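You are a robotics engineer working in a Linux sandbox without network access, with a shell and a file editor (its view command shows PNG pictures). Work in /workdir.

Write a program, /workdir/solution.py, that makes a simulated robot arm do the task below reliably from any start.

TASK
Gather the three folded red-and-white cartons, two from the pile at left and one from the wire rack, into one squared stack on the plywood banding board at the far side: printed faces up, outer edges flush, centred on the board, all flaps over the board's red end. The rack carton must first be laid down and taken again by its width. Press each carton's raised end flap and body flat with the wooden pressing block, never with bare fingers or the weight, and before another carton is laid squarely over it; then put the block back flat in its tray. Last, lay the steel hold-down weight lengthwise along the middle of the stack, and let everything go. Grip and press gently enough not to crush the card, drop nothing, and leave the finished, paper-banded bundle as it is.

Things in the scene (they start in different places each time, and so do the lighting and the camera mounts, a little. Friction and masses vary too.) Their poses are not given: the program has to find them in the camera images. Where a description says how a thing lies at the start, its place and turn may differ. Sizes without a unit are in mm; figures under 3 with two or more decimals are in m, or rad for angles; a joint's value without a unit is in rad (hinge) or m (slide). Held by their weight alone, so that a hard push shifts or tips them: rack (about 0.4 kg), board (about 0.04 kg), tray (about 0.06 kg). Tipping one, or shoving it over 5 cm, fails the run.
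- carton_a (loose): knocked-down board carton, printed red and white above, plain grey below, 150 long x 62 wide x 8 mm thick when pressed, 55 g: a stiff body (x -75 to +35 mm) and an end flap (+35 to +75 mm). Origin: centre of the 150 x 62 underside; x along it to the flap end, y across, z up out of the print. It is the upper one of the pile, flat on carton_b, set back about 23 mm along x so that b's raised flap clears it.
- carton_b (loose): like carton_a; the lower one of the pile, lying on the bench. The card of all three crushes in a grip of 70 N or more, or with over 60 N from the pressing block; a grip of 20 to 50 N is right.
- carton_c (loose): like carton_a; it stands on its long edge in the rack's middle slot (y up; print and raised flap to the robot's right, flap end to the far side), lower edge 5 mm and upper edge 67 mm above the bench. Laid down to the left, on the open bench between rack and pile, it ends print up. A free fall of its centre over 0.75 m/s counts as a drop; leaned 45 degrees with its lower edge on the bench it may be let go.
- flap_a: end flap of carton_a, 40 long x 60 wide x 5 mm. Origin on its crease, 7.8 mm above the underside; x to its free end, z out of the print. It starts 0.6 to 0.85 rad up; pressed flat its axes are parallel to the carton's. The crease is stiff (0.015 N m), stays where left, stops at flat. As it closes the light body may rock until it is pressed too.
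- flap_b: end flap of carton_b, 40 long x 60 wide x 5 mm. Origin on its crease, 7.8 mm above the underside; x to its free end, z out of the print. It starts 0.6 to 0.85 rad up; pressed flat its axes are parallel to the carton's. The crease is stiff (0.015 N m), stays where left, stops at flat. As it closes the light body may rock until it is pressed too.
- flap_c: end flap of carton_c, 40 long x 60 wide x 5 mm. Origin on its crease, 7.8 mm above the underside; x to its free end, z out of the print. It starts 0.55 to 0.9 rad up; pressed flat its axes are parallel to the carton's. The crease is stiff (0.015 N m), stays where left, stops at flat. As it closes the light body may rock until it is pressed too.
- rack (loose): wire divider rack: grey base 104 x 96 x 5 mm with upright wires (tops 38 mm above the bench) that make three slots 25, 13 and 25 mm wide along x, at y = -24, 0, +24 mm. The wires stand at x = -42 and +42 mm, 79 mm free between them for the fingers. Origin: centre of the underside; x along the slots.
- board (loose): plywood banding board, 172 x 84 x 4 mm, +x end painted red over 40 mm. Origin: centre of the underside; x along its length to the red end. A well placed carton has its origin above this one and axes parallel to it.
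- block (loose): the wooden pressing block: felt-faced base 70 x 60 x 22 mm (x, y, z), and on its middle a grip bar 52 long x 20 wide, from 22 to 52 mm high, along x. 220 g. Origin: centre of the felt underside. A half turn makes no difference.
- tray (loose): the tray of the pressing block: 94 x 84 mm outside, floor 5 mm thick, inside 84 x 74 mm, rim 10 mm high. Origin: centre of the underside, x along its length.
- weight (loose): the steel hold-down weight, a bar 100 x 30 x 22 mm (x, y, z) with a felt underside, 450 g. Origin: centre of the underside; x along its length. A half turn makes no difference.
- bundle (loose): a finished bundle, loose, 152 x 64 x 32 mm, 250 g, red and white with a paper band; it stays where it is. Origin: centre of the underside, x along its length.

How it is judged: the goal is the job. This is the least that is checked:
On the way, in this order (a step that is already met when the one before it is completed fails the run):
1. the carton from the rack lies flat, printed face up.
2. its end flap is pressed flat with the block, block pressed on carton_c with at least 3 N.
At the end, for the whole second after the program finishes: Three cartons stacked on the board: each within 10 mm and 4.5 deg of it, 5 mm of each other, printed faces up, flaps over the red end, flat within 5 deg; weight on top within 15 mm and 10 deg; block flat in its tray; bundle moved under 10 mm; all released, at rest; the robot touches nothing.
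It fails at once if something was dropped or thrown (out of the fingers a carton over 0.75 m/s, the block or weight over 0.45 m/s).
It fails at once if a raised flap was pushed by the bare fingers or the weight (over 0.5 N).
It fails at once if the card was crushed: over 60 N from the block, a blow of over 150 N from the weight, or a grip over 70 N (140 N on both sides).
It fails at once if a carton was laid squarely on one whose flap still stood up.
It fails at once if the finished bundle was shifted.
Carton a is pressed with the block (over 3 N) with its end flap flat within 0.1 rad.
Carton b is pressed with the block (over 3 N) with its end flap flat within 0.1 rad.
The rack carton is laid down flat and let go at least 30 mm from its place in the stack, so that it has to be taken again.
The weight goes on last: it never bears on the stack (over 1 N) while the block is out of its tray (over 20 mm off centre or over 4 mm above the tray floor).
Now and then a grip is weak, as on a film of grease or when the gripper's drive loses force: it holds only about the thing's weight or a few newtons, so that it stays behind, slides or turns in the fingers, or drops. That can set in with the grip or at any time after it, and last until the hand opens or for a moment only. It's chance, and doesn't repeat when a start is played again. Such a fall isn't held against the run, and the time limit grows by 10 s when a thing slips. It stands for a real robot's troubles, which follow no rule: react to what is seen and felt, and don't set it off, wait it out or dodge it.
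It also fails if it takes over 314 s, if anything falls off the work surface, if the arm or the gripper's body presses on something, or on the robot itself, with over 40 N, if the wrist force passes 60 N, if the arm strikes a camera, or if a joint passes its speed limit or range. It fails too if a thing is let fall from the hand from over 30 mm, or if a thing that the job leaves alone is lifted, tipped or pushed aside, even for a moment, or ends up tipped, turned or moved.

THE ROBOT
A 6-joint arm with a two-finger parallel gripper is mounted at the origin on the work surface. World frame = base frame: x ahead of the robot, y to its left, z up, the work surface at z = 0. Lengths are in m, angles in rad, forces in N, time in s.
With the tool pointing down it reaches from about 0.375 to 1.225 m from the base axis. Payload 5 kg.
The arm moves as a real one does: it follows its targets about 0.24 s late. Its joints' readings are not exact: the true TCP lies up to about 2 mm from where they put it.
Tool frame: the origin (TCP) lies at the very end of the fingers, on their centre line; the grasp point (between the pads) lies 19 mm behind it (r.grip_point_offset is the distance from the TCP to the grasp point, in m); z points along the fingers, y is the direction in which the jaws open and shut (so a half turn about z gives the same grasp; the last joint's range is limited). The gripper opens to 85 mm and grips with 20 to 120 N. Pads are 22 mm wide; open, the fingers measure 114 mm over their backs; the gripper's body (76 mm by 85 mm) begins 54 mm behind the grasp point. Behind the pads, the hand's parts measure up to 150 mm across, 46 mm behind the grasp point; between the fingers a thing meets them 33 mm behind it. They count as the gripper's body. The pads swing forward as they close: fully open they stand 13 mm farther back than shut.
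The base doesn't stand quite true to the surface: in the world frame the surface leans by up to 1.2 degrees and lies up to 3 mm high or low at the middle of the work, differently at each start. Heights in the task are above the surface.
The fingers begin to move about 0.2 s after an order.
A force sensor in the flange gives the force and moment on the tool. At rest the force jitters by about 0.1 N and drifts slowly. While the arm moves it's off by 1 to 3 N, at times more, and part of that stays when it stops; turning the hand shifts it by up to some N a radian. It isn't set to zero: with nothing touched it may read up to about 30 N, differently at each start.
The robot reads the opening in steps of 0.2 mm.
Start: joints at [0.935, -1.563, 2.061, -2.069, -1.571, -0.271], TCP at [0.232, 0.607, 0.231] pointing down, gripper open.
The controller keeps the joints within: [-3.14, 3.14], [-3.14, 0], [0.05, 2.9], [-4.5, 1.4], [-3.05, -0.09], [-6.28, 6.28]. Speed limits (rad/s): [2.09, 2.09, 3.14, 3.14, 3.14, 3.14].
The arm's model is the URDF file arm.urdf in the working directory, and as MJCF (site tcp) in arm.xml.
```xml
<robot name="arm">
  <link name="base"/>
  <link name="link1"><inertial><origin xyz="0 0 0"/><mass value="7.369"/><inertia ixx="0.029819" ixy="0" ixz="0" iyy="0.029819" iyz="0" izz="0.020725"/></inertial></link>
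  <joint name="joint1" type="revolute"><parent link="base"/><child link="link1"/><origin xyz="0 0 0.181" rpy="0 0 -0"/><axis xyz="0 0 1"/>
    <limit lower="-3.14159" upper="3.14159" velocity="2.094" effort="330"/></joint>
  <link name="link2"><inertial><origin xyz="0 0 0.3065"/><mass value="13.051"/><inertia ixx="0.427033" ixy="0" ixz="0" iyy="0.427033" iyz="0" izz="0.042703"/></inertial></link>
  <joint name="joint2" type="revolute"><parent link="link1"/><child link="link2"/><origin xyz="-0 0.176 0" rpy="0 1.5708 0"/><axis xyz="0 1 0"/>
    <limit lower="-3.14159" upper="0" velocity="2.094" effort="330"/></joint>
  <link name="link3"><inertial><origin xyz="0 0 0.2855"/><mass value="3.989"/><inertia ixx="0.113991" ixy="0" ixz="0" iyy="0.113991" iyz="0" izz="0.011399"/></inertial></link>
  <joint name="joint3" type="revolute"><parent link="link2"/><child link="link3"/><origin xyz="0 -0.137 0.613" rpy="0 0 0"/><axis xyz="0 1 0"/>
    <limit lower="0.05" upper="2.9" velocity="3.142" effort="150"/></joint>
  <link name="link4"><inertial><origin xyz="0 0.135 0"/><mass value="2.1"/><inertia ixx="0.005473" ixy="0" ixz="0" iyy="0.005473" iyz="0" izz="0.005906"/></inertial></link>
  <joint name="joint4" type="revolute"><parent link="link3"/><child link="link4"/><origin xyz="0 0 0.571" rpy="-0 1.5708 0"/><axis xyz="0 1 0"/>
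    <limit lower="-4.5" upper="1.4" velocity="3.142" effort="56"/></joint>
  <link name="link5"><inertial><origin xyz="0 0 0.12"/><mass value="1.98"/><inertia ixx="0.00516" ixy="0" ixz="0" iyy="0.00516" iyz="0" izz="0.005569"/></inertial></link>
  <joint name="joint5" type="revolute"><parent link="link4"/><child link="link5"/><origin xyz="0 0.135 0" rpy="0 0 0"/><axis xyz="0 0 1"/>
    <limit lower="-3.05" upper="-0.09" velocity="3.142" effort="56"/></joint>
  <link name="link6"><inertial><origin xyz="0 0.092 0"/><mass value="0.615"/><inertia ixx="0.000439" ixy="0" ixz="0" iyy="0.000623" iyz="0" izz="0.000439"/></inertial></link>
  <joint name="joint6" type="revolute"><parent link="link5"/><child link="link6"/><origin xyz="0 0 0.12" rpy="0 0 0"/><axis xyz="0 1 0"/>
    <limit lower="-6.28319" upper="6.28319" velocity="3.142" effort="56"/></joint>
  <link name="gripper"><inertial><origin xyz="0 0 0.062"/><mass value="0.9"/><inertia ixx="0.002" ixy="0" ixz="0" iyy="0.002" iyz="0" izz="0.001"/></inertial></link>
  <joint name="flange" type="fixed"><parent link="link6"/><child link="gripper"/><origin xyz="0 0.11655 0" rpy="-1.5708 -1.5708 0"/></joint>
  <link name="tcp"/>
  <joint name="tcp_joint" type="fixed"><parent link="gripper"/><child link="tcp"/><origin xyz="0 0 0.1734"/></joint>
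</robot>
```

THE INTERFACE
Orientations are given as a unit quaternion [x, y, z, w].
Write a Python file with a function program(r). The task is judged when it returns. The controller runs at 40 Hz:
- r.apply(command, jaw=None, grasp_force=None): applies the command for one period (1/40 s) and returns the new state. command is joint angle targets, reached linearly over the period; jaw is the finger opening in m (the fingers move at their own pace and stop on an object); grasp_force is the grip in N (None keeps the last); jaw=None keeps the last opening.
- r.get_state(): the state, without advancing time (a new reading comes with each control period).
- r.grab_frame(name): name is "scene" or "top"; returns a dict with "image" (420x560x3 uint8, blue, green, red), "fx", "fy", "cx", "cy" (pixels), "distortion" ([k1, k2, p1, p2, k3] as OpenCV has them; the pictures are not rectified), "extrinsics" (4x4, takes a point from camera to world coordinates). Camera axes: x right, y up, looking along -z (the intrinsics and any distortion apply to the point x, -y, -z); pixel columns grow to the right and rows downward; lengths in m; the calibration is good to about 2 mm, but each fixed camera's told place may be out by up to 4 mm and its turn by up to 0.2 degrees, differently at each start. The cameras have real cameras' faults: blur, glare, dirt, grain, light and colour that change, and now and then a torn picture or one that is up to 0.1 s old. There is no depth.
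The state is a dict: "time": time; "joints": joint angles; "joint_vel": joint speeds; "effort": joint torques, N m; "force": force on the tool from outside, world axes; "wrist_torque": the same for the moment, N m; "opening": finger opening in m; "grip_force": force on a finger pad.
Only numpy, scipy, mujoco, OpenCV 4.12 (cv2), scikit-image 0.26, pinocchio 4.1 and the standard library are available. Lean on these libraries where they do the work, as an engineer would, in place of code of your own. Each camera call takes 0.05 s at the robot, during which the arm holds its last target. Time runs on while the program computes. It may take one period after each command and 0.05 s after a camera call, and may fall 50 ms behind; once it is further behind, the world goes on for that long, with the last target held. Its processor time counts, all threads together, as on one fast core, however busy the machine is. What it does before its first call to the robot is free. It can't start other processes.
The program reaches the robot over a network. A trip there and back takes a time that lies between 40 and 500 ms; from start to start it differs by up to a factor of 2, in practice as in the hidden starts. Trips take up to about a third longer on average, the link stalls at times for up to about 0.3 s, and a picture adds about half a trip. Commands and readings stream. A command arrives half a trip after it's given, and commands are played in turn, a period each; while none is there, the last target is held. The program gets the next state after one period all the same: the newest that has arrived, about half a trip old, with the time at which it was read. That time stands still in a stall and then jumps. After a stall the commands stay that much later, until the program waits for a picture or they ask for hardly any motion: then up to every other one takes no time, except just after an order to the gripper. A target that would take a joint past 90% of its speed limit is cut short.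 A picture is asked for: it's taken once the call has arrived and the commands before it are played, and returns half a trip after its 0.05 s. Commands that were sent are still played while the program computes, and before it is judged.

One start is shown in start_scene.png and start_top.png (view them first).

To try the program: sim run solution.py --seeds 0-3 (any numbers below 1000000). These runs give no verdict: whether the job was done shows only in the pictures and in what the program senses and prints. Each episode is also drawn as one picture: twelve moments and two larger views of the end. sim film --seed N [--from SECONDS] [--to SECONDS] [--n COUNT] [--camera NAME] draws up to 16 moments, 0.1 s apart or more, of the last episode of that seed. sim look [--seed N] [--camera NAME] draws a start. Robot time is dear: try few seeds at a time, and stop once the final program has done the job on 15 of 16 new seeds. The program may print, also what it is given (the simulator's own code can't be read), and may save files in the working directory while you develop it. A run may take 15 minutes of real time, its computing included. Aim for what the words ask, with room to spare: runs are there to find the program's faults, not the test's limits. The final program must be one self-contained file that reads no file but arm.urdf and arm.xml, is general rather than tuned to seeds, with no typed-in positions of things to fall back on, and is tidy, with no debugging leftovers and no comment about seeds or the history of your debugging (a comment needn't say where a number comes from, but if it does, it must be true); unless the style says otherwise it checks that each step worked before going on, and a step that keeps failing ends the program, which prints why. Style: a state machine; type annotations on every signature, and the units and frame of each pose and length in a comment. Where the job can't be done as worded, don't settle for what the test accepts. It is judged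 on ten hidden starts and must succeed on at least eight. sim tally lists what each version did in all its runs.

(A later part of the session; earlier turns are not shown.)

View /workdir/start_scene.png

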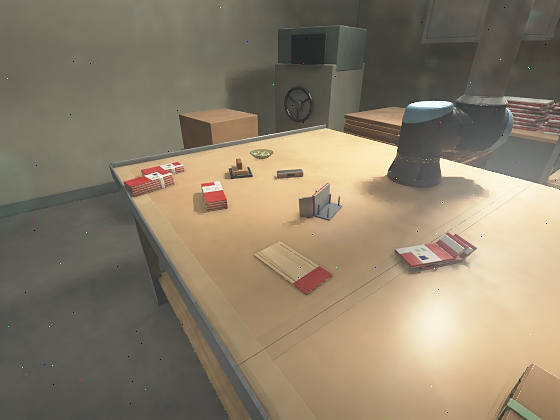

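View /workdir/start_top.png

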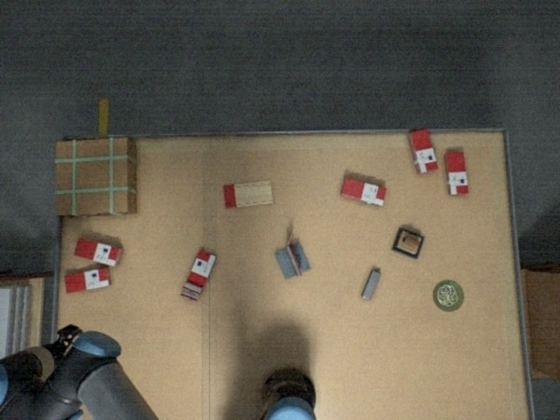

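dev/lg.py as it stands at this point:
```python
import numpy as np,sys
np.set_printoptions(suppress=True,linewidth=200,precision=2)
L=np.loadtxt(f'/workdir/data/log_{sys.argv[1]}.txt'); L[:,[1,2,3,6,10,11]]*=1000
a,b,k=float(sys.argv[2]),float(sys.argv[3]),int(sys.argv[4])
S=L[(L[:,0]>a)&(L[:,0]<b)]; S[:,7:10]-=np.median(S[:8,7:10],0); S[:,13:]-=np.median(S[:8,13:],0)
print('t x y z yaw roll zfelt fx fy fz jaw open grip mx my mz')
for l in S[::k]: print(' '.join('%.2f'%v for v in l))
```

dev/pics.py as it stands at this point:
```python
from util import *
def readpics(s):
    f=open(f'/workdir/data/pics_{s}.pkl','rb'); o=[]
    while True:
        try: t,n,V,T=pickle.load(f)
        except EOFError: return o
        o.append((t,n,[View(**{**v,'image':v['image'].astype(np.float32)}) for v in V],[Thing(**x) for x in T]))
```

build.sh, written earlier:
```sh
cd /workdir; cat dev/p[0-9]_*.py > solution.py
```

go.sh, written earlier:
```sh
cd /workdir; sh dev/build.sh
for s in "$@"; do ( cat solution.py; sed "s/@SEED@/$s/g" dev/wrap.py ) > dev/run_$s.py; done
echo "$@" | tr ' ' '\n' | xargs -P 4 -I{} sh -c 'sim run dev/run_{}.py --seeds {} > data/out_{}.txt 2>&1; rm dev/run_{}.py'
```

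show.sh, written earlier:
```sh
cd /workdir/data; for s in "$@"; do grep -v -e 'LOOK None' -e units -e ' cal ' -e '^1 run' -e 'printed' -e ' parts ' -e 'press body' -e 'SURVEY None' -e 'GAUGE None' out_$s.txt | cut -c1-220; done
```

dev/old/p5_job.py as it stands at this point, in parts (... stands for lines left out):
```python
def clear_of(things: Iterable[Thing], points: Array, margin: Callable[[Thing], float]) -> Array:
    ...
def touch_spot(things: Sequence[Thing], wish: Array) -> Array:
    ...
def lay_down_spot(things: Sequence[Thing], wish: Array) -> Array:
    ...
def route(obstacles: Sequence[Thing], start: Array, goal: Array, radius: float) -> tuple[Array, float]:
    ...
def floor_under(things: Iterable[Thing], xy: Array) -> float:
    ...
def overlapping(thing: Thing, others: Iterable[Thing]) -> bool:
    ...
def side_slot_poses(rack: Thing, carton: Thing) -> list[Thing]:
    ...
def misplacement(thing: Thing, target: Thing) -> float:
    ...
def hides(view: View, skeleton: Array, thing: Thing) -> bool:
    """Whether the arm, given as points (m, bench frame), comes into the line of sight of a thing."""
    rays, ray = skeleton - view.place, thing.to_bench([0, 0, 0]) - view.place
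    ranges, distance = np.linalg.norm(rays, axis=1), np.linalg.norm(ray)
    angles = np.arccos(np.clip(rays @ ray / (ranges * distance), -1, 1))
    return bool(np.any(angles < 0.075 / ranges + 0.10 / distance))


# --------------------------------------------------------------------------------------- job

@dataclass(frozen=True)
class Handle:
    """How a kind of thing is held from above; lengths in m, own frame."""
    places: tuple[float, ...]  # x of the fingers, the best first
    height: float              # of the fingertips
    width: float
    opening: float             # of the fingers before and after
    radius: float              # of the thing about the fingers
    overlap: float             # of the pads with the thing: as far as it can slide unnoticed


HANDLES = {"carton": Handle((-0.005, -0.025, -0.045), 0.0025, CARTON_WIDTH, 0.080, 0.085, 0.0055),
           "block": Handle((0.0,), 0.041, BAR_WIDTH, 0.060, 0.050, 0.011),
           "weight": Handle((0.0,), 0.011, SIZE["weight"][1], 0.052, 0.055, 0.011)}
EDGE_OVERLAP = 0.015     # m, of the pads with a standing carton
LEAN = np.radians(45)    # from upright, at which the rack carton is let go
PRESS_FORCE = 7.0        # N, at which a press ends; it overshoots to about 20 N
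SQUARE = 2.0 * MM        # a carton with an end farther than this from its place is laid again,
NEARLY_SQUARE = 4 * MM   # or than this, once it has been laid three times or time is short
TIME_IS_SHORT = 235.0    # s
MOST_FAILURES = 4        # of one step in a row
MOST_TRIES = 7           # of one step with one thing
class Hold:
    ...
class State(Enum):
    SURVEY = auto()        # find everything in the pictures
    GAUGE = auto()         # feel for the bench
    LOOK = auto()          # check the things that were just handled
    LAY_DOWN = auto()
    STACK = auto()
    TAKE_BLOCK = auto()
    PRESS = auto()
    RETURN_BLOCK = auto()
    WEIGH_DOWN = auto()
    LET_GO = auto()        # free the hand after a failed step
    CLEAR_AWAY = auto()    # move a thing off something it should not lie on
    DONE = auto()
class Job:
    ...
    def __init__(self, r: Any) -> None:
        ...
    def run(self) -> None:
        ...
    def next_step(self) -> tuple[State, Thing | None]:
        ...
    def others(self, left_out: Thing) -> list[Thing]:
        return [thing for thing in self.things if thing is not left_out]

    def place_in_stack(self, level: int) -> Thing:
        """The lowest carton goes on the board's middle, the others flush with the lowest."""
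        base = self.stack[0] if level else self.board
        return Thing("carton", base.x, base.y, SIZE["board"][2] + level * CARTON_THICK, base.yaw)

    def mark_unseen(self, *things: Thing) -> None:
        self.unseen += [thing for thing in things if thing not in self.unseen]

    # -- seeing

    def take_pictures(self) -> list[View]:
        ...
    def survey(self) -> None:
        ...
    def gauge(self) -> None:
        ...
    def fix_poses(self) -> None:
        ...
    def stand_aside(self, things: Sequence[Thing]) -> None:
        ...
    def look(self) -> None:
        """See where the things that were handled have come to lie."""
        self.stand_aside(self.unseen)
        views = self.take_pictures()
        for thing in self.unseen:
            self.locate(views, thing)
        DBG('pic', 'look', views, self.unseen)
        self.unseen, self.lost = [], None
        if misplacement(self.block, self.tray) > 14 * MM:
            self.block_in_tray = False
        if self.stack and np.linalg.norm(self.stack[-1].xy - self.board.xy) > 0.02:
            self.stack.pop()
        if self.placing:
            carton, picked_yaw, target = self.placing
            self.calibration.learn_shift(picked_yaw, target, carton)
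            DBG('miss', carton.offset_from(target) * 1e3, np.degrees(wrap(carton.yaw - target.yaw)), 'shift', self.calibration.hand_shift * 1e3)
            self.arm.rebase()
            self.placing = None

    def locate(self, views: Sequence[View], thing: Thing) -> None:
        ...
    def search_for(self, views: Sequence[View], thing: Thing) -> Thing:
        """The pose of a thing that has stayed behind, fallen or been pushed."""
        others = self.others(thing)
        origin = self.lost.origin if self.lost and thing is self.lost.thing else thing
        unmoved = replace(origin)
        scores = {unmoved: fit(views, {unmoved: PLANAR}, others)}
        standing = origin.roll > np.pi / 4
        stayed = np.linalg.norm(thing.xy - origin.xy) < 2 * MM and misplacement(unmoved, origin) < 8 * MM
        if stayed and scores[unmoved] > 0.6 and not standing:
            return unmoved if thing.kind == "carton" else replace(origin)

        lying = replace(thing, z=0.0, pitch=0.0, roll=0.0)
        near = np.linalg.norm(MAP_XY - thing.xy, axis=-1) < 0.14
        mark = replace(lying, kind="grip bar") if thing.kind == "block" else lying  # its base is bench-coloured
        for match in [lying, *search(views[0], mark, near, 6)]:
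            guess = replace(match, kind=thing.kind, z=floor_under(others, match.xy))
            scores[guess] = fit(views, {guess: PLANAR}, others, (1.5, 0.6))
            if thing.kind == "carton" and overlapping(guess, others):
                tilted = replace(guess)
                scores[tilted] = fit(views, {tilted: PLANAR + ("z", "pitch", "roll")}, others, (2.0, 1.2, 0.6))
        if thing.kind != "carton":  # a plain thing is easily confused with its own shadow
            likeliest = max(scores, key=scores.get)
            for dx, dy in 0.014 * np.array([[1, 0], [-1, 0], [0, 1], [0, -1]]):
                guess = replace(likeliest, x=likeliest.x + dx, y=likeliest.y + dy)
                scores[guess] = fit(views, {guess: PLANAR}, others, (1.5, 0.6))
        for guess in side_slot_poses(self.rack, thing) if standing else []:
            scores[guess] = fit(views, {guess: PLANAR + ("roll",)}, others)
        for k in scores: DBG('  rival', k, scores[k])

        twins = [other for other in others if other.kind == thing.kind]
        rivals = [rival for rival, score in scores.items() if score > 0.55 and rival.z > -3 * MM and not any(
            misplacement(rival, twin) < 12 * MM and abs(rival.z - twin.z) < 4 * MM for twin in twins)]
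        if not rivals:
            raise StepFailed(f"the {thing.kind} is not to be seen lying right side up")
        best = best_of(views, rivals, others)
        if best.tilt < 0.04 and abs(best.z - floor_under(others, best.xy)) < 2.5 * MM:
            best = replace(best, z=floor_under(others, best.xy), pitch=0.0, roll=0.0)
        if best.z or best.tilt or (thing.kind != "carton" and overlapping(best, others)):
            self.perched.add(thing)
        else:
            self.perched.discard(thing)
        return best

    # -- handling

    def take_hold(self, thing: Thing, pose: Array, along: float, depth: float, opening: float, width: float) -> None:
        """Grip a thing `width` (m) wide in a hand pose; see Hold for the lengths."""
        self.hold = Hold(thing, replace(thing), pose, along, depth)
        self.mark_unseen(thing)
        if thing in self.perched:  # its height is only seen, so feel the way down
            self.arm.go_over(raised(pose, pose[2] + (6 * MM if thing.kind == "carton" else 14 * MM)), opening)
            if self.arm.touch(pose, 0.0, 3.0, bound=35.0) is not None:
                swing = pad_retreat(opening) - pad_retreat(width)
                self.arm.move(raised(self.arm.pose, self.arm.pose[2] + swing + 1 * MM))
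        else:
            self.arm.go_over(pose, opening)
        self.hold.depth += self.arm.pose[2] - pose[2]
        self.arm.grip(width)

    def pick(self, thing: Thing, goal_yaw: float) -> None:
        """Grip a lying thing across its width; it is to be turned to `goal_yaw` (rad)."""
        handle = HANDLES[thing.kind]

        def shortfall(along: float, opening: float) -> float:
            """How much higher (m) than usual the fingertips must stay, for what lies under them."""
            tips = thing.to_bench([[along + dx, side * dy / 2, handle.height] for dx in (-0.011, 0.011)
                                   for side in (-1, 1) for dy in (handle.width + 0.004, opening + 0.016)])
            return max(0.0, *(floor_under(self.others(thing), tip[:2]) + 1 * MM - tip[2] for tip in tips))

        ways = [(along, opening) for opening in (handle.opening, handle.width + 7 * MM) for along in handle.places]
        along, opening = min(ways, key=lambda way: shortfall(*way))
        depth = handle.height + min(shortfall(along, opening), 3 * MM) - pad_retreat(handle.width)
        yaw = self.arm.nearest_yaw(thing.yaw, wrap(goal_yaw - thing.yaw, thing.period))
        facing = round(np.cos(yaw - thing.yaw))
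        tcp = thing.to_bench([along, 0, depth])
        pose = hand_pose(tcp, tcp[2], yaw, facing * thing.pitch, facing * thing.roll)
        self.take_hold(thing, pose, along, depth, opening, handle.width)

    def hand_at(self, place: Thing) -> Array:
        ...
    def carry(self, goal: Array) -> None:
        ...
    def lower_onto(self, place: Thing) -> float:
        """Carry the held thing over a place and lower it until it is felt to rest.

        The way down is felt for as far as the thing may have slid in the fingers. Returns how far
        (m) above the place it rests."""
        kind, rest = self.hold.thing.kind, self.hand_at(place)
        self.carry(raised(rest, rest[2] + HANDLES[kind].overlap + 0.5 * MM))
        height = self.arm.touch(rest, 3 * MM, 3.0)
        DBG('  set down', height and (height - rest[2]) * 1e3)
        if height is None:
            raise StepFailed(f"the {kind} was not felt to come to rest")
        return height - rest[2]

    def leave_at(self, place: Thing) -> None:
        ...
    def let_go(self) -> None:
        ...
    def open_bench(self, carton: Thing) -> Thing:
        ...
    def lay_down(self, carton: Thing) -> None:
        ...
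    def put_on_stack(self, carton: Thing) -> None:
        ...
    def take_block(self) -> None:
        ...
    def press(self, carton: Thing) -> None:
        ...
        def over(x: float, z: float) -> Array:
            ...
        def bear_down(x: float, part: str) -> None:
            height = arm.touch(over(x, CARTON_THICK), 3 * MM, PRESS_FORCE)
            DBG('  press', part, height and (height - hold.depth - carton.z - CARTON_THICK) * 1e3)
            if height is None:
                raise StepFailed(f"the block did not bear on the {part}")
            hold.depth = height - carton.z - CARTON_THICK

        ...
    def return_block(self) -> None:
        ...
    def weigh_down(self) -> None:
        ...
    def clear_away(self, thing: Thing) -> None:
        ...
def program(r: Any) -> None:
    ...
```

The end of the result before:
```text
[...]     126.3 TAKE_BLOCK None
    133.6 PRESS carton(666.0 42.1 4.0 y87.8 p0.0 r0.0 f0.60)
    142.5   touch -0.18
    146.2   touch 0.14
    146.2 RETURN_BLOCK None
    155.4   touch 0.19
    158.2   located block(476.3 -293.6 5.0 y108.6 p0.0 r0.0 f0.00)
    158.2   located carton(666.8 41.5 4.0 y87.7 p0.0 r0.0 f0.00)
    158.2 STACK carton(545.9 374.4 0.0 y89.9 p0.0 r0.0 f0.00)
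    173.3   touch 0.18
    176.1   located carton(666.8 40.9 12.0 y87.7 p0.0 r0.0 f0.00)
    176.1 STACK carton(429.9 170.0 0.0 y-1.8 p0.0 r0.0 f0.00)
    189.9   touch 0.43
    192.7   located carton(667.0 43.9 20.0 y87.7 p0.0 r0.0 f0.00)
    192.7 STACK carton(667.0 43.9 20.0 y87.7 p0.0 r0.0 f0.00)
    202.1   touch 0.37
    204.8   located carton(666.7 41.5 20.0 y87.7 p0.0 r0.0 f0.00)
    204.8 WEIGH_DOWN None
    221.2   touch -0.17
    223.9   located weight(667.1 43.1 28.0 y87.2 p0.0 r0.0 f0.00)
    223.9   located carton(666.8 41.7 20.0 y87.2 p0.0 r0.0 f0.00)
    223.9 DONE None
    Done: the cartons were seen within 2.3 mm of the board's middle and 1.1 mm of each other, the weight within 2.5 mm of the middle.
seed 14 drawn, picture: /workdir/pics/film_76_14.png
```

```bash
cd /workdir/dev; python lg.py 13 249.5 252 3; cat > t8.py <<'E'
from pics import *
P=readpics(13); p=[p for p in P if p[3][0].kind=='weight'][-1]
cv2.imwrite('/workdir/pics/z.png',np.hstack([crop(v,[p[3][0],P[-1][3][0]],50,9,True) for v in p[2]]))
E
python t8.py
```

View /workdir/pics/z.png

```text
t x y z yaw roll zfelt fx fy fz jaw open grip mx my mz
249.54 621.69 68.68 108.99 1.61 0.00 138.42 -0.05 0.00 -0.79 52.00 51.98 0.00 -0.00 -0.01 0.00
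249.62 627.29 56.14 105.41 1.61 0.00 136.45 -0.27 -0.01 -0.04 52.00 51.98 0.00 0.01 0.00 0.00
249.69 631.48 46.75 102.73 1.61 0.00 134.17 0.72 0.07 0.04 52.00 51.98 0.00 0.01 0.00 -0.00
249.78 634.15 40.76 101.02 1.61 0.00 130.48 -2.06 -1.28 -0.27 52.00 51.98 0.00 -0.02 -0.01 -0.00
249.84 635.43 37.88 100.20 1.61 0.00 126.96 -0.08 -1.28 0.03 52.00 51.98 0.00 -0.05 -0.03 0.01
249.93 635.74 37.20 100.00 1.61 0.00 122.19 0.27 0.51 -1.44 52.00 51.98 0.00 -0.07 -0.04 0.01
249.98 635.74 37.20 99.91 1.61 0.00 118.73 0.68 -0.85 -1.34 52.00 51.98 0.00 -0.13 -0.06 0.00
250.08 635.74 37.20 98.76 1.61 0.00 113.00 0.43 -1.57 0.44 52.00 51.98 0.00 -0.17 -0.08 0.00
250.15 635.74 37.20 95.48 1.61 0.00 109.58 -0.50 -1.57 0.12 52.00 51.98 0.00 -0.20 -0.08 0.01
250.22 635.74 37.20 89.67 1.61 0.00 106.44 0.45 -1.24 -0.58 52.00 51.98 0.00 -0.21 -0.10 0.01
250.29 635.74 37.20 81.42 1.61 0.00 104.21 -0.25 -2.17 -1.36 52.00 51.98 0.00 -0.20 -0.08 0.00
250.38 635.74 37.20 71.23 1.61 0.00 102.28 0.47 -2.21 -0.20 52.00 51.98 0.00 -0.19 -0.09 0.01
250.43 635.74 37.20 59.85 1.61 0.00 101.50 0.44 -1.81 -0.34 52.00 51.98 0.00 -0.16 -0.08 0.01
250.50 635.74 37.20 48.22 1.61 0.00 100.53 0.91 -1.54 -0.26 52.00 51.98 0.00 -0.15 -0.07 0.01
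250.60 635.74 37.20 37.30 1.61 0.00 98.38 0.17 -0.58 -0.31 52.00 51.98 0.00 -0.12 -0.06 0.01
250.68 635.74 37.20 27.93 1.61 0.00 95.15 -0.67 -1.62 0.54 52.00 51.98 0.00 -0.11 -0.06 -0.00
250.76 635.74 37.20 20.79 1.61 0.00 89.59 -0.38 -1.30 -0.74 52.00 51.98 0.00 -0.11 -0.05 0.02
250.82 635.74 37.20 16.20 1.61 0.00 83.47 -0.01 -1.88 -0.70 52.00 51.98 0.00 -0.12 -0.05 0.02
250.91 635.74 37.20 14.01 1.61 0.00 73.80 0.24 -1.97 0.58 52.00 51.98 0.00 -0.10 -0.04 0.02
250.98 635.74 37.20 13.53 1.61 0.00 63.80 -0.13 -2.31 0.71 52.00 51.98 0.00 -0.10 -0.05 0.01
251.05 635.74 37.20 13.53 1.61 0.00 54.48 0.29 -3.16 1.12 52.00 51.98 0.00 -0.10 -0.04 0.02
251.12 635.74 37.20 13.53 1.61 0.00 44.22 0.46 -1.83 -0.31 52.00 51.98 0.00 -0.13 -0.06 0.03
251.20 635.74 37.20 13.53 1.61 0.00 34.96 0.73 -0.98 -1.17 52.00 51.98 0.00 -0.11 -0.05 0.02
```

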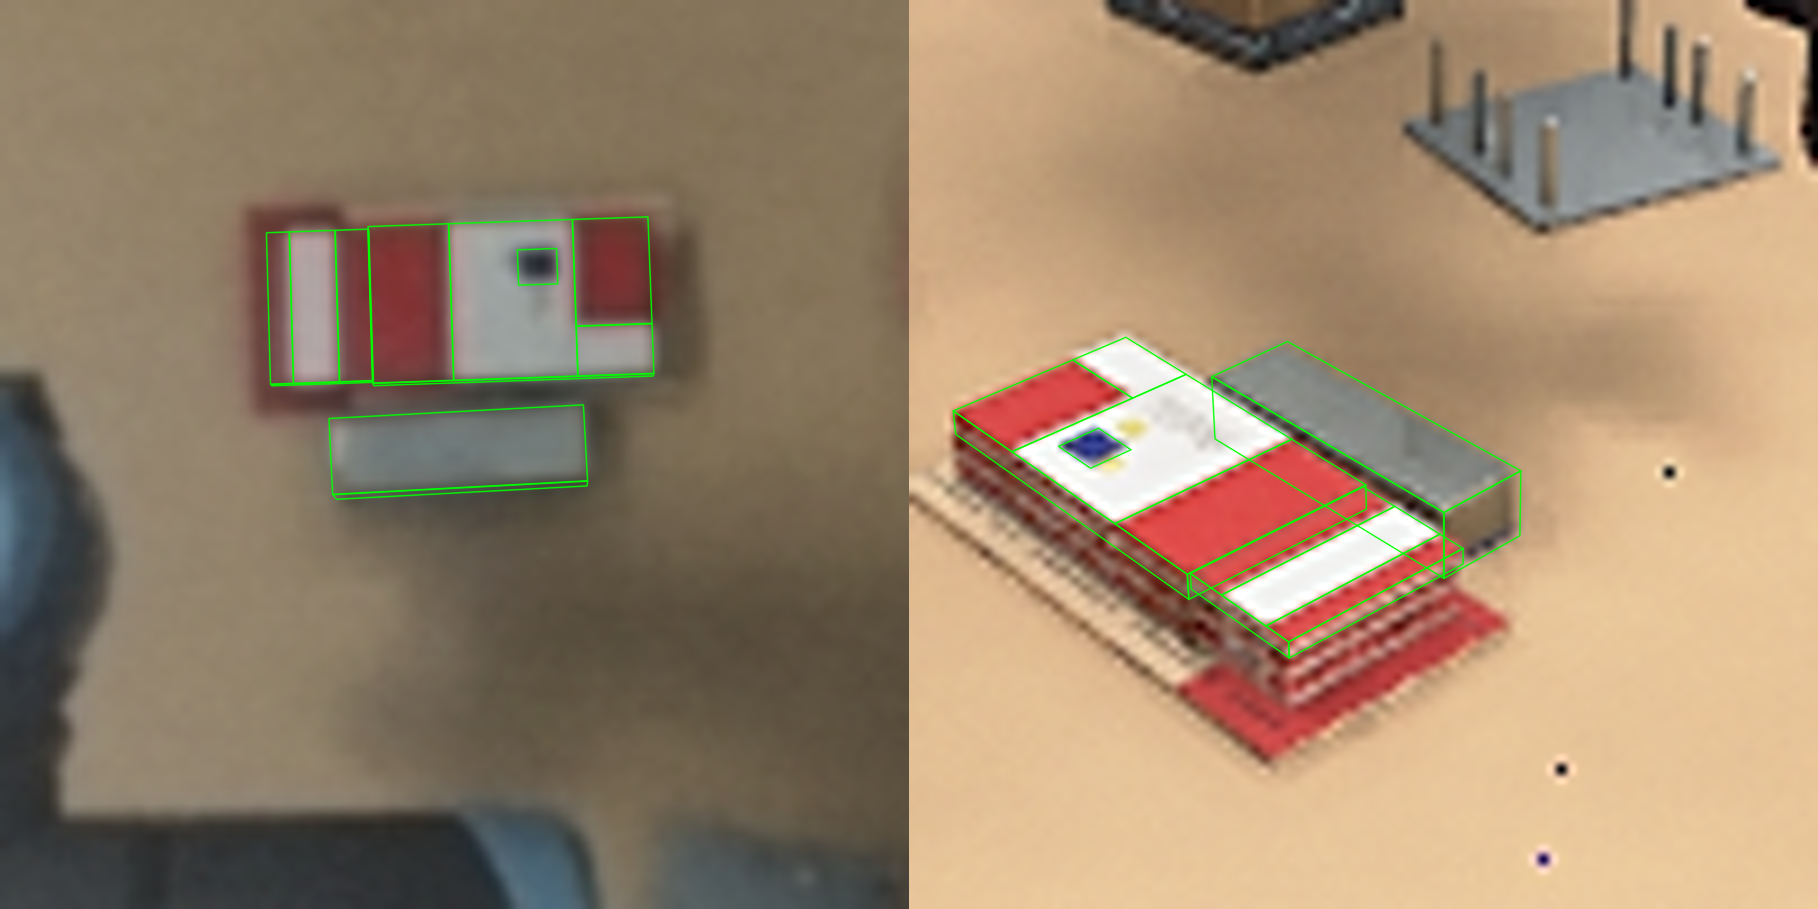

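```bash
cd /workdir/dev; python - <<'E'
p='p5_job.py'; s=open(p).read()
def rep(a,b):
    global s
    assert s.count(a)==1,a
    s=s.replace(a,b)
rep('''    def take_hold(self, thing: Thing, pose: Array, along: float, depth: float, opening: float, width: float) -> None:
        """Grip a thing `width` (m) wide in a hand pose; see Hold for the lengths."""
''','''    def take_hold(self, thing: Thing, pose: Array, along: float, depth: float,
                  opening: float, width: float, doubt: float = 0.0) -> None:
        """Grip a thing `width` (m) wide in a hand pose; see Hold for `along` and `depth`.

        The fingers come down open by `opening` (m), and feel the last `doubt` (m) of the way."""
''')
rep('''        if thing in self.perched:  # its height is only seen, so feel the way down
            self.arm.go_over(raised(pose, pose[2] + (6 * MM if thing.kind == "carton" else 14 * MM)), opening)
            if self.arm.touch(pose, 0.0, 3.0, bound=35.0) is not None:
                swing = pad_retreat(opening) - pad_retreat(width)
                self.arm.move(raised(self.arm.pose, self.arm.pose[2] + swing + 1 * MM))
        else:
            self.arm.go_over(pose, opening)
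''','''        if thing in self.perched:  # its height is only roughly known
            doubt = max(doubt, 6 * MM if thing.kind == "carton" else 14 * MM)
        self.arm.go_over(raised(pose, pose[2] + doubt), opening)
        if doubt and self.arm.touch(pose, 0.0, 3.0, bound=35.0) is not None:
            swing = pad_retreat(opening) - pad_retreat(width)
            self.arm.move(raised(self.arm.pose, self.arm.pose[2] + swing + 1 * MM))
''')
rep('''for dy in (handle.width + 0.004, opening + 0.016)])''','''for dy in (handle.width + 0.004, opening + 2 * FINGERTIP)])''')
rep('''(handle.opening, handle.width + 7 * MM)''','''(handle.opening, handle.width + 5 * MM)''')
rep('''        self.take_hold(thing, pose, along, depth, opening, handle.width)''','''        self.take_hold(thing, pose, along, depth, opening, handle.width, shortfall(along, opening + 12 * MM))''')
rep('''EDGE_OVERLAP = 0.015 ''','''FINGERTIP = 0.007        # m, allowed for the thickness of one
EDGE_OVERLAP = 0.015 ''')
open(p,'w').write(s)
E
printf "%s\n" "S=='WEIGH_DOWN' and near(J.board)<0.07" > inj_13.txt
printf "%s\n" "S=='LAY_DOWN' and d>0.03" "S=='PRESS' and near(J.rack_carton)<0.07" > inj_15.txt
printf "%s\n" "S=='STACK' and k is J.upper and d>0.03" "S=='WEIGH_DOWN' and near(J.board)<0.05" > inj_16.txt
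printf "%s\n" "S=='PRESS' and d>0.035" "S=='STACK' and k is J.rack_carton and near(J.board)<0.075" > inj_17.txt
sh go.sh 13 15 16 17; sh show.sh 13 15 16 17 | grep -v -e ' touch [-0]'
```

```text
seed 13: ran (274.07 s, 4.22 s of it while the program computed)
  peaks (forces smoothed over 0.04 s; joint_speed as a share of its limit): {'wrist_N': 34.03, 'joint_speed': 0.74}
    16.7   touch 17.99
    25.2   touch 11.88
    39.0   touch 15.10
    40.2 LAY_DOWN carton(452.9 -74.5 36.0 y-10.0 p0.0 r90.0 f0.73)
    57.9   located carton(641.5 218.9 0.0 y-2.0 p0.0 r0.0 f0.80)
    57.9 STACK carton(490.8 253.8 8.0 y93.1 p0.0 r0.0 f0.66)
    75.4   located carton(488.1 276.5 0.0 y93.0 p0.0 r0.0 f0.60)
    75.4   located carton(694.5 35.1 4.0 y91.3 p0.0 r0.0 f0.70)
    75.4 TAKE_BLOCK None
    82.1 PRESS carton(641.5 218.9 0.0 y-2.0 p0.0 r0.0 f0.80)
    PRESS at 83 s: the grip went weak
    82.9 LET_GO None
    LET_GO at 83 s: the thing slipped out of the fingers
    83.0 LET_GO None
    85.7   located block(441.9 -263.3 5.0 y95.5 p0.0 r0.0 f0.00)
    85.7   located carton(641.5 218.9 0.0 y-2.0 p0.0 r0.0 f0.80)
    85.7 TAKE_BLOCK None
    92.0 PRESS carton(641.5 218.9 0.0 y-2.0 p0.0 r0.0 f0.80)
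    107.3 PRESS carton(488.1 276.5 0.0 y93.0 p0.0 r0.0 f0.60)
    123.0 PRESS carton(694.5 35.1 4.0 y91.3 p0.0 r0.0 f0.70)
    137.3 RETURN_BLOCK None
    151.4   located block(441.8 -263.4 5.0 y94.8 p0.0 r0.0 f0.00)
    151.4   located carton(642.1 219.3 0.0 y-1.7 p0.0 r0.0 f0.00)
    151.4   located carton(488.3 276.8 0.0 y92.7 p0.0 r0.0 f0.00)
    151.4   located carton(695.3 34.8 4.0 y91.6 p0.0 r0.0 f0.00)
    151.4 STACK carton(488.3 276.8 0.0 y92.7 p0.0 r0.0 f0.00)
    164.4   touch 4.09
    167.2   located carton(695.5 33.7 12.0 y91.2 p0.0 r0.0 f0.00)
    167.2 STACK carton(642.1 219.3 0.0 y-1.7 p0.0 r0.0 f0.00)
    184.5   located carton(695.1 35.9 20.0 y91.5 p0.0 r0.0 f0.00)
    184.5 WEIGH_DOWN None
    195.4 INJECT S=='WEIGH_DOWN' and near(J.board)<0.07
    WEIGH_DOWN at 197 s: the thing slipped out of the fingers
    196.6 LET_GO None
    200.0   located weight(754.2 30.3 0.0 y92.7 p0.0 r0.0 f0.00)
    200.0   located carton(695.0 36.0 20.0 y91.6 p0.0 r0.0 f0.00)
    200.0 WEIGH_DOWN None
    210.6   touch 9.77
    WEIGH_DOWN at 213 s: no firm grip: 0 N at 26 mm
    212.7 LET_GO None
    216.4   located weight(754.2 30.3 0.0 y92.7 p0.0 r0.0 f0.00)
    216.4   located carton(691.8 35.6 20.0 y92.2 p0.0 r0.0 f0.00)
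    216.4 STACK carton(691.8 35.6 20.0 y92.2 p0.0 r0.0 f0.00)
    222.9   touch None
    231.3   located carton(695.2 34.8 20.0 y91.4 p0.0 r0.0 f0.00)
    231.3 WEIGH_DOWN None
    240.4   touch 9.80
    WEIGH_DOWN at 243 s: no firm grip: 0 N at 26 mm
    242.6 LET_GO None
    246.2   located weight(754.2 30.3 0.0 y92.7 p0.0 r0.0 f0.00)
    246.2   located carton(691.9 34.3 20.0 y92.2 p0.0 r0.0 f0.00)
    246.2 STACK carton(691.9 34.3 20.0 y92.2 p0.0 r0.0 f0.00)
    252.7   touch None
    261.0   located carton(695.2 34.8 20.0 y91.4 p0.0 r0.0 f0.00)
    261.0 WEIGH_DOWN None
    270.2   touch 9.82
    WEIGH_DOWN at 272 s: no firm grip: 0 N at 26 mm
    Stopped: WEIGH_DOWN failed 4 times in a row: no firm grip: 0 N at 26 mm
seed 13 drawn, picture: /workdir/pics/film_80_13.png
seed 15: ran (231.88 s, 7.02 s of it while the program computed)
  peaks (forces smoothed over 0.04 s; joint_speed as a share of its limit): {'wrist_N': 30.83, 'joint_speed': 0.66}
    13.4   touch 16.52
    19.9   touch 12.08
    32.5   touch 11.77
    33.7 LAY_DOWN carton(583.4 69.3 36.0 y6.8 p0.0 r90.0 f0.73)
    39.6 INJECT S=='LAY_DOWN' and d>0.03
    LAY_DOWN at 40 s: the thing slipped out of the fingers
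    40.4 LET_GO None
    43.2   located carton(545.9 101.8 34.0 y19.9 p0.0 r58.9 f0.73)
    43.2 LAY_DOWN carton(545.9 101.8 34.0 y19.9 p0.0 r58.9 f0.73)
    54.8   touch None
    64.1   touch 1.58
    68.9   located carton(419.6 196.5 0.0 y-2.5 p0.0 r0.0 f0.70)
    68.9 STACK carton(513.5 415.6 8.0 y-78.4 p0.0 r0.0 f0.64)
    86.0   located carton(519.0 392.6 0.0 y-80.7 p0.0 r0.0 f0.60)
    86.0   located carton(691.6 99.8 4.0 y106.5 p0.0 r0.0 f0.60)
    86.0 TAKE_BLOCK None
    92.0 PRESS carton(419.6 196.5 0.0 y-2.5 p0.0 r0.0 f0.70)
    95.2 INJECT S=='PRESS' and near(J.rack_carton)<0.07
    PRESS at 96 s: the thing slipped out of the fingers
    96.1 LET_GO None
    98.9   located block(421.3 128.3 0.0 y-10.9 p0.0 r0.0 f0.00)
    98.9   located carton(419.5 196.9 0.0 y-2.6 p0.0 r0.0 f0.70)
    98.9 TAKE_BLOCK None
    105.8 PRESS carton(419.5 196.9 0.0 y-2.6 p0.0 r0.0 f0.70)
    122.3 PRESS carton(519.0 392.6 0.0 y-80.7 p0.0 r0.0 f0.60)
    136.6 PRESS carton(691.6 99.8 4.0 y106.5 p0.0 r0.0 f0.60)
    151.0 RETURN_BLOCK None
    160.4   touch 4.71
    172.8   located block(367.3 -237.9 5.0 y93.8 p0.0 r0.0 f0.00)
    172.8   located carton(419.6 196.9 0.0 y-2.3 p0.0 r0.0 f0.00)
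    172.8   located carton(519.2 392.4 0.0 y-80.5 p0.0 r0.0 f0.00)
    172.8   located carton(691.3 100.3 4.0 y106.6 p0.0 r0.0 f0.00)
    172.8 STACK carton(519.2 392.4 0.0 y-80.5 p0.0 r0.0 f0.00)
    192.1   located carton(691.1 100.5 12.0 y106.2 p0.0 r0.0 f0.00)
    192.1 STACK carton(419.6 196.9 0.0 y-2.3 p0.0 r0.0 f0.00)
    209.0   located carton(691.2 100.1 20.0 y106.3 p0.0 r0.0 f0.00)
    209.0 WEIGH_DOWN None
    228.2   located weight(690.5 103.3 28.0 y105.8 p0.0 r0.0 f0.00)
    228.2   located carton(691.6 100.1 20.0 y106.3 p0.0 r0.0 f0.00)
    228.2 DONE None
    Done: the cartons were seen within 1.3 mm of the board's middle and 0.8 mm of each other, the weight within 4.2 mm of the middle.
seed 15 drawn, picture: /workdir/pics/film_81_15.png
seed 16: ran (153.43 s, 10.73 s of it while the program computed)
  peaks (forces smoothed over 0.04 s; joint_speed as a share of its limit): {'wrist_N': 30.29, 'joint_speed': 0.74}
    13.3   touch 20.92
    19.6   touch 12.71
    28.0   touch 10.15
    29.2 LAY_DOWN carton(605.5 -79.2 36.0 y-13.3 p0.0 r90.0 f0.73)
    50.6   located carton(429.1 7.1 0.0 y-1.6 p0.0 r0.0 f0.70)
    50.6 STACK carton(407.5 243.3 8.0 y121.6 p0.0 r0.0 f0.80)
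    57.8 INJECT S=='STACK' and k is J.upper and d>0.03
    STACK at 59 s: the thing slipped out of the fingers
    58.7 LET_GO None
    62.3   located carton(438.2 218.5 8.7 y114.5 p0.2 r0.1 f0.70)
    62.3   located carton(401.1 260.9 8.0 y123.3 p0.0 r0.0 f0.70)
    62.3 STACK carton(401.1 260.9 8.0 y123.3 p0.0 r0.0 f0.70)
    101.2   touch None
    STACK at 103 s: no firm grip: 0 N at 58 mm
    103.4 LET_GO None
    107.0   located carton(447.8 217.2 8.5 y130.8 p0.0 r1.4 f0.00)
    107.0   located carton(398.6 259.0 8.0 y120.9 p0.0 r0.0 f0.70)
    107.0 STACK carton(398.6 259.0 8.0 y120.9 p0.0 r0.0 f0.70)
    122.1   touch None
    STACK at 124 s: no firm grip: 2 N at 58 mm
    124.3 LET_GO None
    127.9   located carton(452.7 218.2 8.8 y-219.8 p-3.9 r8.1 f0.00)
    127.9   located carton(397.8 258.3 8.0 y120.3 p0.0 r0.0 f0.70)
    127.9 STACK carton(397.8 258.3 8.0 y120.3 p0.0 r0.0 f0.70)
    149.6   touch None
    STACK at 152 s: no firm grip: 5 N at 58 mm
    Stopped: STACK failed 4 times in a row: no firm grip: 5 N at 58 mm
seed 16 drawn, picture: /workdir/pics/film_79_16.png
seed 17: ran (260.3 s, 7.9 s of it while the program computed)
  peaks (forces smoothed over 0.04 s; joint_speed as a share of its limit): {'wrist_N': 28.22, 'joint_speed': 0.7}
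    15.9   touch 19.96
    23.4   touch 14.32
    35.2   touch 11.10
    36.4 LAY_DOWN carton(496.9 24.8 36.0 y6.6 p0.0 r90.0 f0.73)
    54.4   located carton(679.8 148.3 0.0 y-1.8 p0.0 r0.0 f0.70)
    54.4 STACK carton(485.6 264.5 8.0 y-32.5 p0.0 r0.0 f0.66)
    73.1   located carton(505.5 253.6 0.0 y-30.8 p0.0 r0.0 f0.70)
    73.1   located carton(607.0 -26.9 4.0 y88.2 p0.0 r0.0 f0.60)
    73.1 TAKE_BLOCK None
    79.0 PRESS carton(679.8 148.3 0.0 y-1.8 p0.0 r0.0 f0.70)
    80.9 INJECT S=='PRESS' and d>0.035
    PRESS at 82 s: the thing slipped out of the fingers
    81.8 LET_GO None
    85.1   located block(568.7 -334.1 5.0 y71.5 p0.0 r0.0 f0.00)
    85.1   located carton(679.7 148.2 0.0 y-1.7 p0.0 r0.0 f0.70)
    85.1 TAKE_BLOCK None
    97.2   touch None
    98.6 PRESS carton(679.7 148.2 0.0 y-1.7 p0.0 r0.0 f0.70)
    112.2   touch None
    PRESS at 112 s: the block did not bear on the flap
    112.2 LET_GO None
    112.3   touch None
    115.8   located block(736.3 148.5 8.0 y4.4 p0.0 r0.0 f0.00)
    115.8   located carton(678.8 147.0 0.0 y1.8 p0.0 r0.0 f0.00)
    115.8 TAKE_BLOCK None
    127.3   touch None
    128.7 PRESS carton(678.8 147.0 0.0 y1.8 p0.0 r0.0 f0.00)
    138.9   touch 2.21
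    138.9 PRESS carton(505.5 253.6 0.0 y-30.8 p0.0 r0.0 f0.70)
    154.2   touch 2.34
    154.2 PRESS carton(607.0 -26.9 4.0 y88.2 p0.0 r0.0 f0.60)
    171.8 RETURN_BLOCK None
    182.7   located block(562.6 -295.5 5.0 y75.0 p0.0 r0.0 f0.00)
    182.7   located carton(679.7 147.8 0.0 y1.1 p0.0 r0.0 f0.00)
    182.7   located carton(506.0 253.3 0.0 y-30.7 p0.0 r0.0 f0.00)
    182.7   located carton(607.4 -28.5 4.0 y88.6 p0.0 r0.0 f0.00)
    182.7 STACK carton(506.0 253.3 0.0 y-30.7 p0.0 r0.0 f0.00)
    202.8   located carton(607.5 -28.8 12.0 y88.1 p0.0 r0.0 f0.00)
    202.8 STACK carton(679.7 147.8 0.0 y1.1 p0.0 r0.0 f0.00)
    211.4 INJECT S=='STACK' and k is J.rack_carton and near(J.board)<0.075
    STACK at 212 s: the thing slipped out of the fingers
    212.4 LET_GO None
    215.8   located carton(670.9 -24.1 11.1 y74.2 p4.0 r15.2 f0.00)
    215.8 STACK carton(670.9 -24.1 11.1 y74.2 p4.0 r15.2 f0.00)
    226.8   touch None
    237.0   located carton(607.3 -29.1 20.0 y88.2 p0.0 r0.0 f0.00)
    237.0 WEIGH_DOWN None
    256.8   located weight(608.2 -27.8 28.0 y87.6 p0.0 r0.0 f0.00)
    256.8   located carton(608.0 -29.0 20.0 y88.1 p0.0 r0.0 f0.00)
    256.8 DONE None
    Done: the cartons were seen within 3.0 mm of the board's middle and 1.4 mm of each other, the weight within 3.7 mm of the middle.
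seed 17 drawn, picture: /workdir/pics/film_78_17.png
```

```bash
cd /workdir/dev; cat > t8.py <<'E'
from pics import *
P=readpics(16); p=[p for p in P if 60<p[0]<64][-1]
T=P[0][3]; J=Job.__new__(Job); J.things=[replace(t) for t in T]; J.rack=J.things[4]; J.perched=set(); J.flat=set(); J.pressed=set()
J.things[5].take_pose(Thing('carton',.429,.007,0,0,flap=.7)); lo,up=J.things[2:4]
J.lost=Hold(up,replace(up),None,0,0); up.x,up.y=.45,.21
J.locate(p[2],up); print(up); print(lo); J.locate(p[2],lo); print(lo, J.perched)
cv2.imwrite('/workdir/pics/z.png',np.hstack([crop(v,[up,lo],50,9,True) for v in p[2]]))
E
python - <<'E'
p='p5_job.py'; s=open(p).read()
def rep(a,b):
    global s
    assert s.count(a)==1,a
    s=s.replace(a,b)
rep('''        for thing in self.unseen:
            self.locate(views, thing)
''','''        for thing in sorted(self.unseen, key=self.is_lost, reverse=True):  # what fell may lie on the others
            self.locate(views, thing)
''')
rep('''        if (self.lost and thing is self.lost.thing) or fit(views, {seen: PLANAR}, others) < 0.65 \\
                or misplacement(seen, thing) > 15 * MM:
            seen = self.search_for(views, thing)
''','''        if self.is_lost(thing):
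            seen = self.search_for(views, thing)
        elif fit(views, {seen: PLANAR}, others) < 0.65 or misplacement(seen, thing) > 15 * MM:
            if any(other.z > thing.z and overlapping(other, [thing]) for other in self.perched):
                return  # it is hidden by what fell on it
            seen = self.search_for(views, thing)
''')
rep("self.lost.origin if self.lost and thing is self.lost.thing else thing","self.lost.origin if self.is_lost(thing) else thing")
rep('''    def mark_unseen(''','''    def is_lost(self, thing: Thing) -> bool:
        return self.lost is not None and thing is self.lost.thing

    def mark_unseen(''')
rep("FINGERTIP = 0.007        # m, allowed for the thickness of one","FINGER_THICK = 0.0145    # m")
rep("2 * FINGERTIP","2 * FINGER_THICK")
rep("handle.width + 5 * MM)","handle.width + 7 * MM)")
rep("opening + 12 * MM))","opening + 8 * MM))")
rep("self.arm.touch(rest, 3 * MM, 3.0)","self.arm.touch(rest, HANDLES[kind].overlap, 3.0)")
rep("arm.touch(over(x, CARTON_THICK), 3 * MM, PRESS_FORCE)",'arm.touch(over(x, CARTON_THICK), HANDLES["block"].overlap, PRESS_FORCE)')
open(p,'w').write(s)
E
sh build.sh; python t8.py
```

View /workdir/pics/z.png

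```text
Thing(kind='carton', x=np.float64(0.43738752264651853), y=np.float64(0.21823347494340167), z=np.float64(0.008), yaw=np.float64(2.000375767866569), pitch=0.0, roll=0.0, flap=0.7)
Thing(kind='carton', x=np.float64(0.39550732118216775), y=np.float64(0.26067881858076236), z=np.float64(0.0), yaw=np.float64(2.1672024362089766), pitch=0.0, roll=0.0, flap=0.73)
Thing(kind='carton', x=np.float64(0.395528750213838), y=np.float64(0.2602977300273591), z=np.float64(0.0), yaw=np.float64(2.1540703439572586), pitch=0.0, roll=0.0, flap=0.7) {Thing(kind='carton', x=np.float64(0.43738752264651853), y=np.float64(0.21823347494340167), z=np.float64(0.008), yaw=np.float64(2.000375767866569), pitch=0.0, roll=0.0, flap=0.7)}
```

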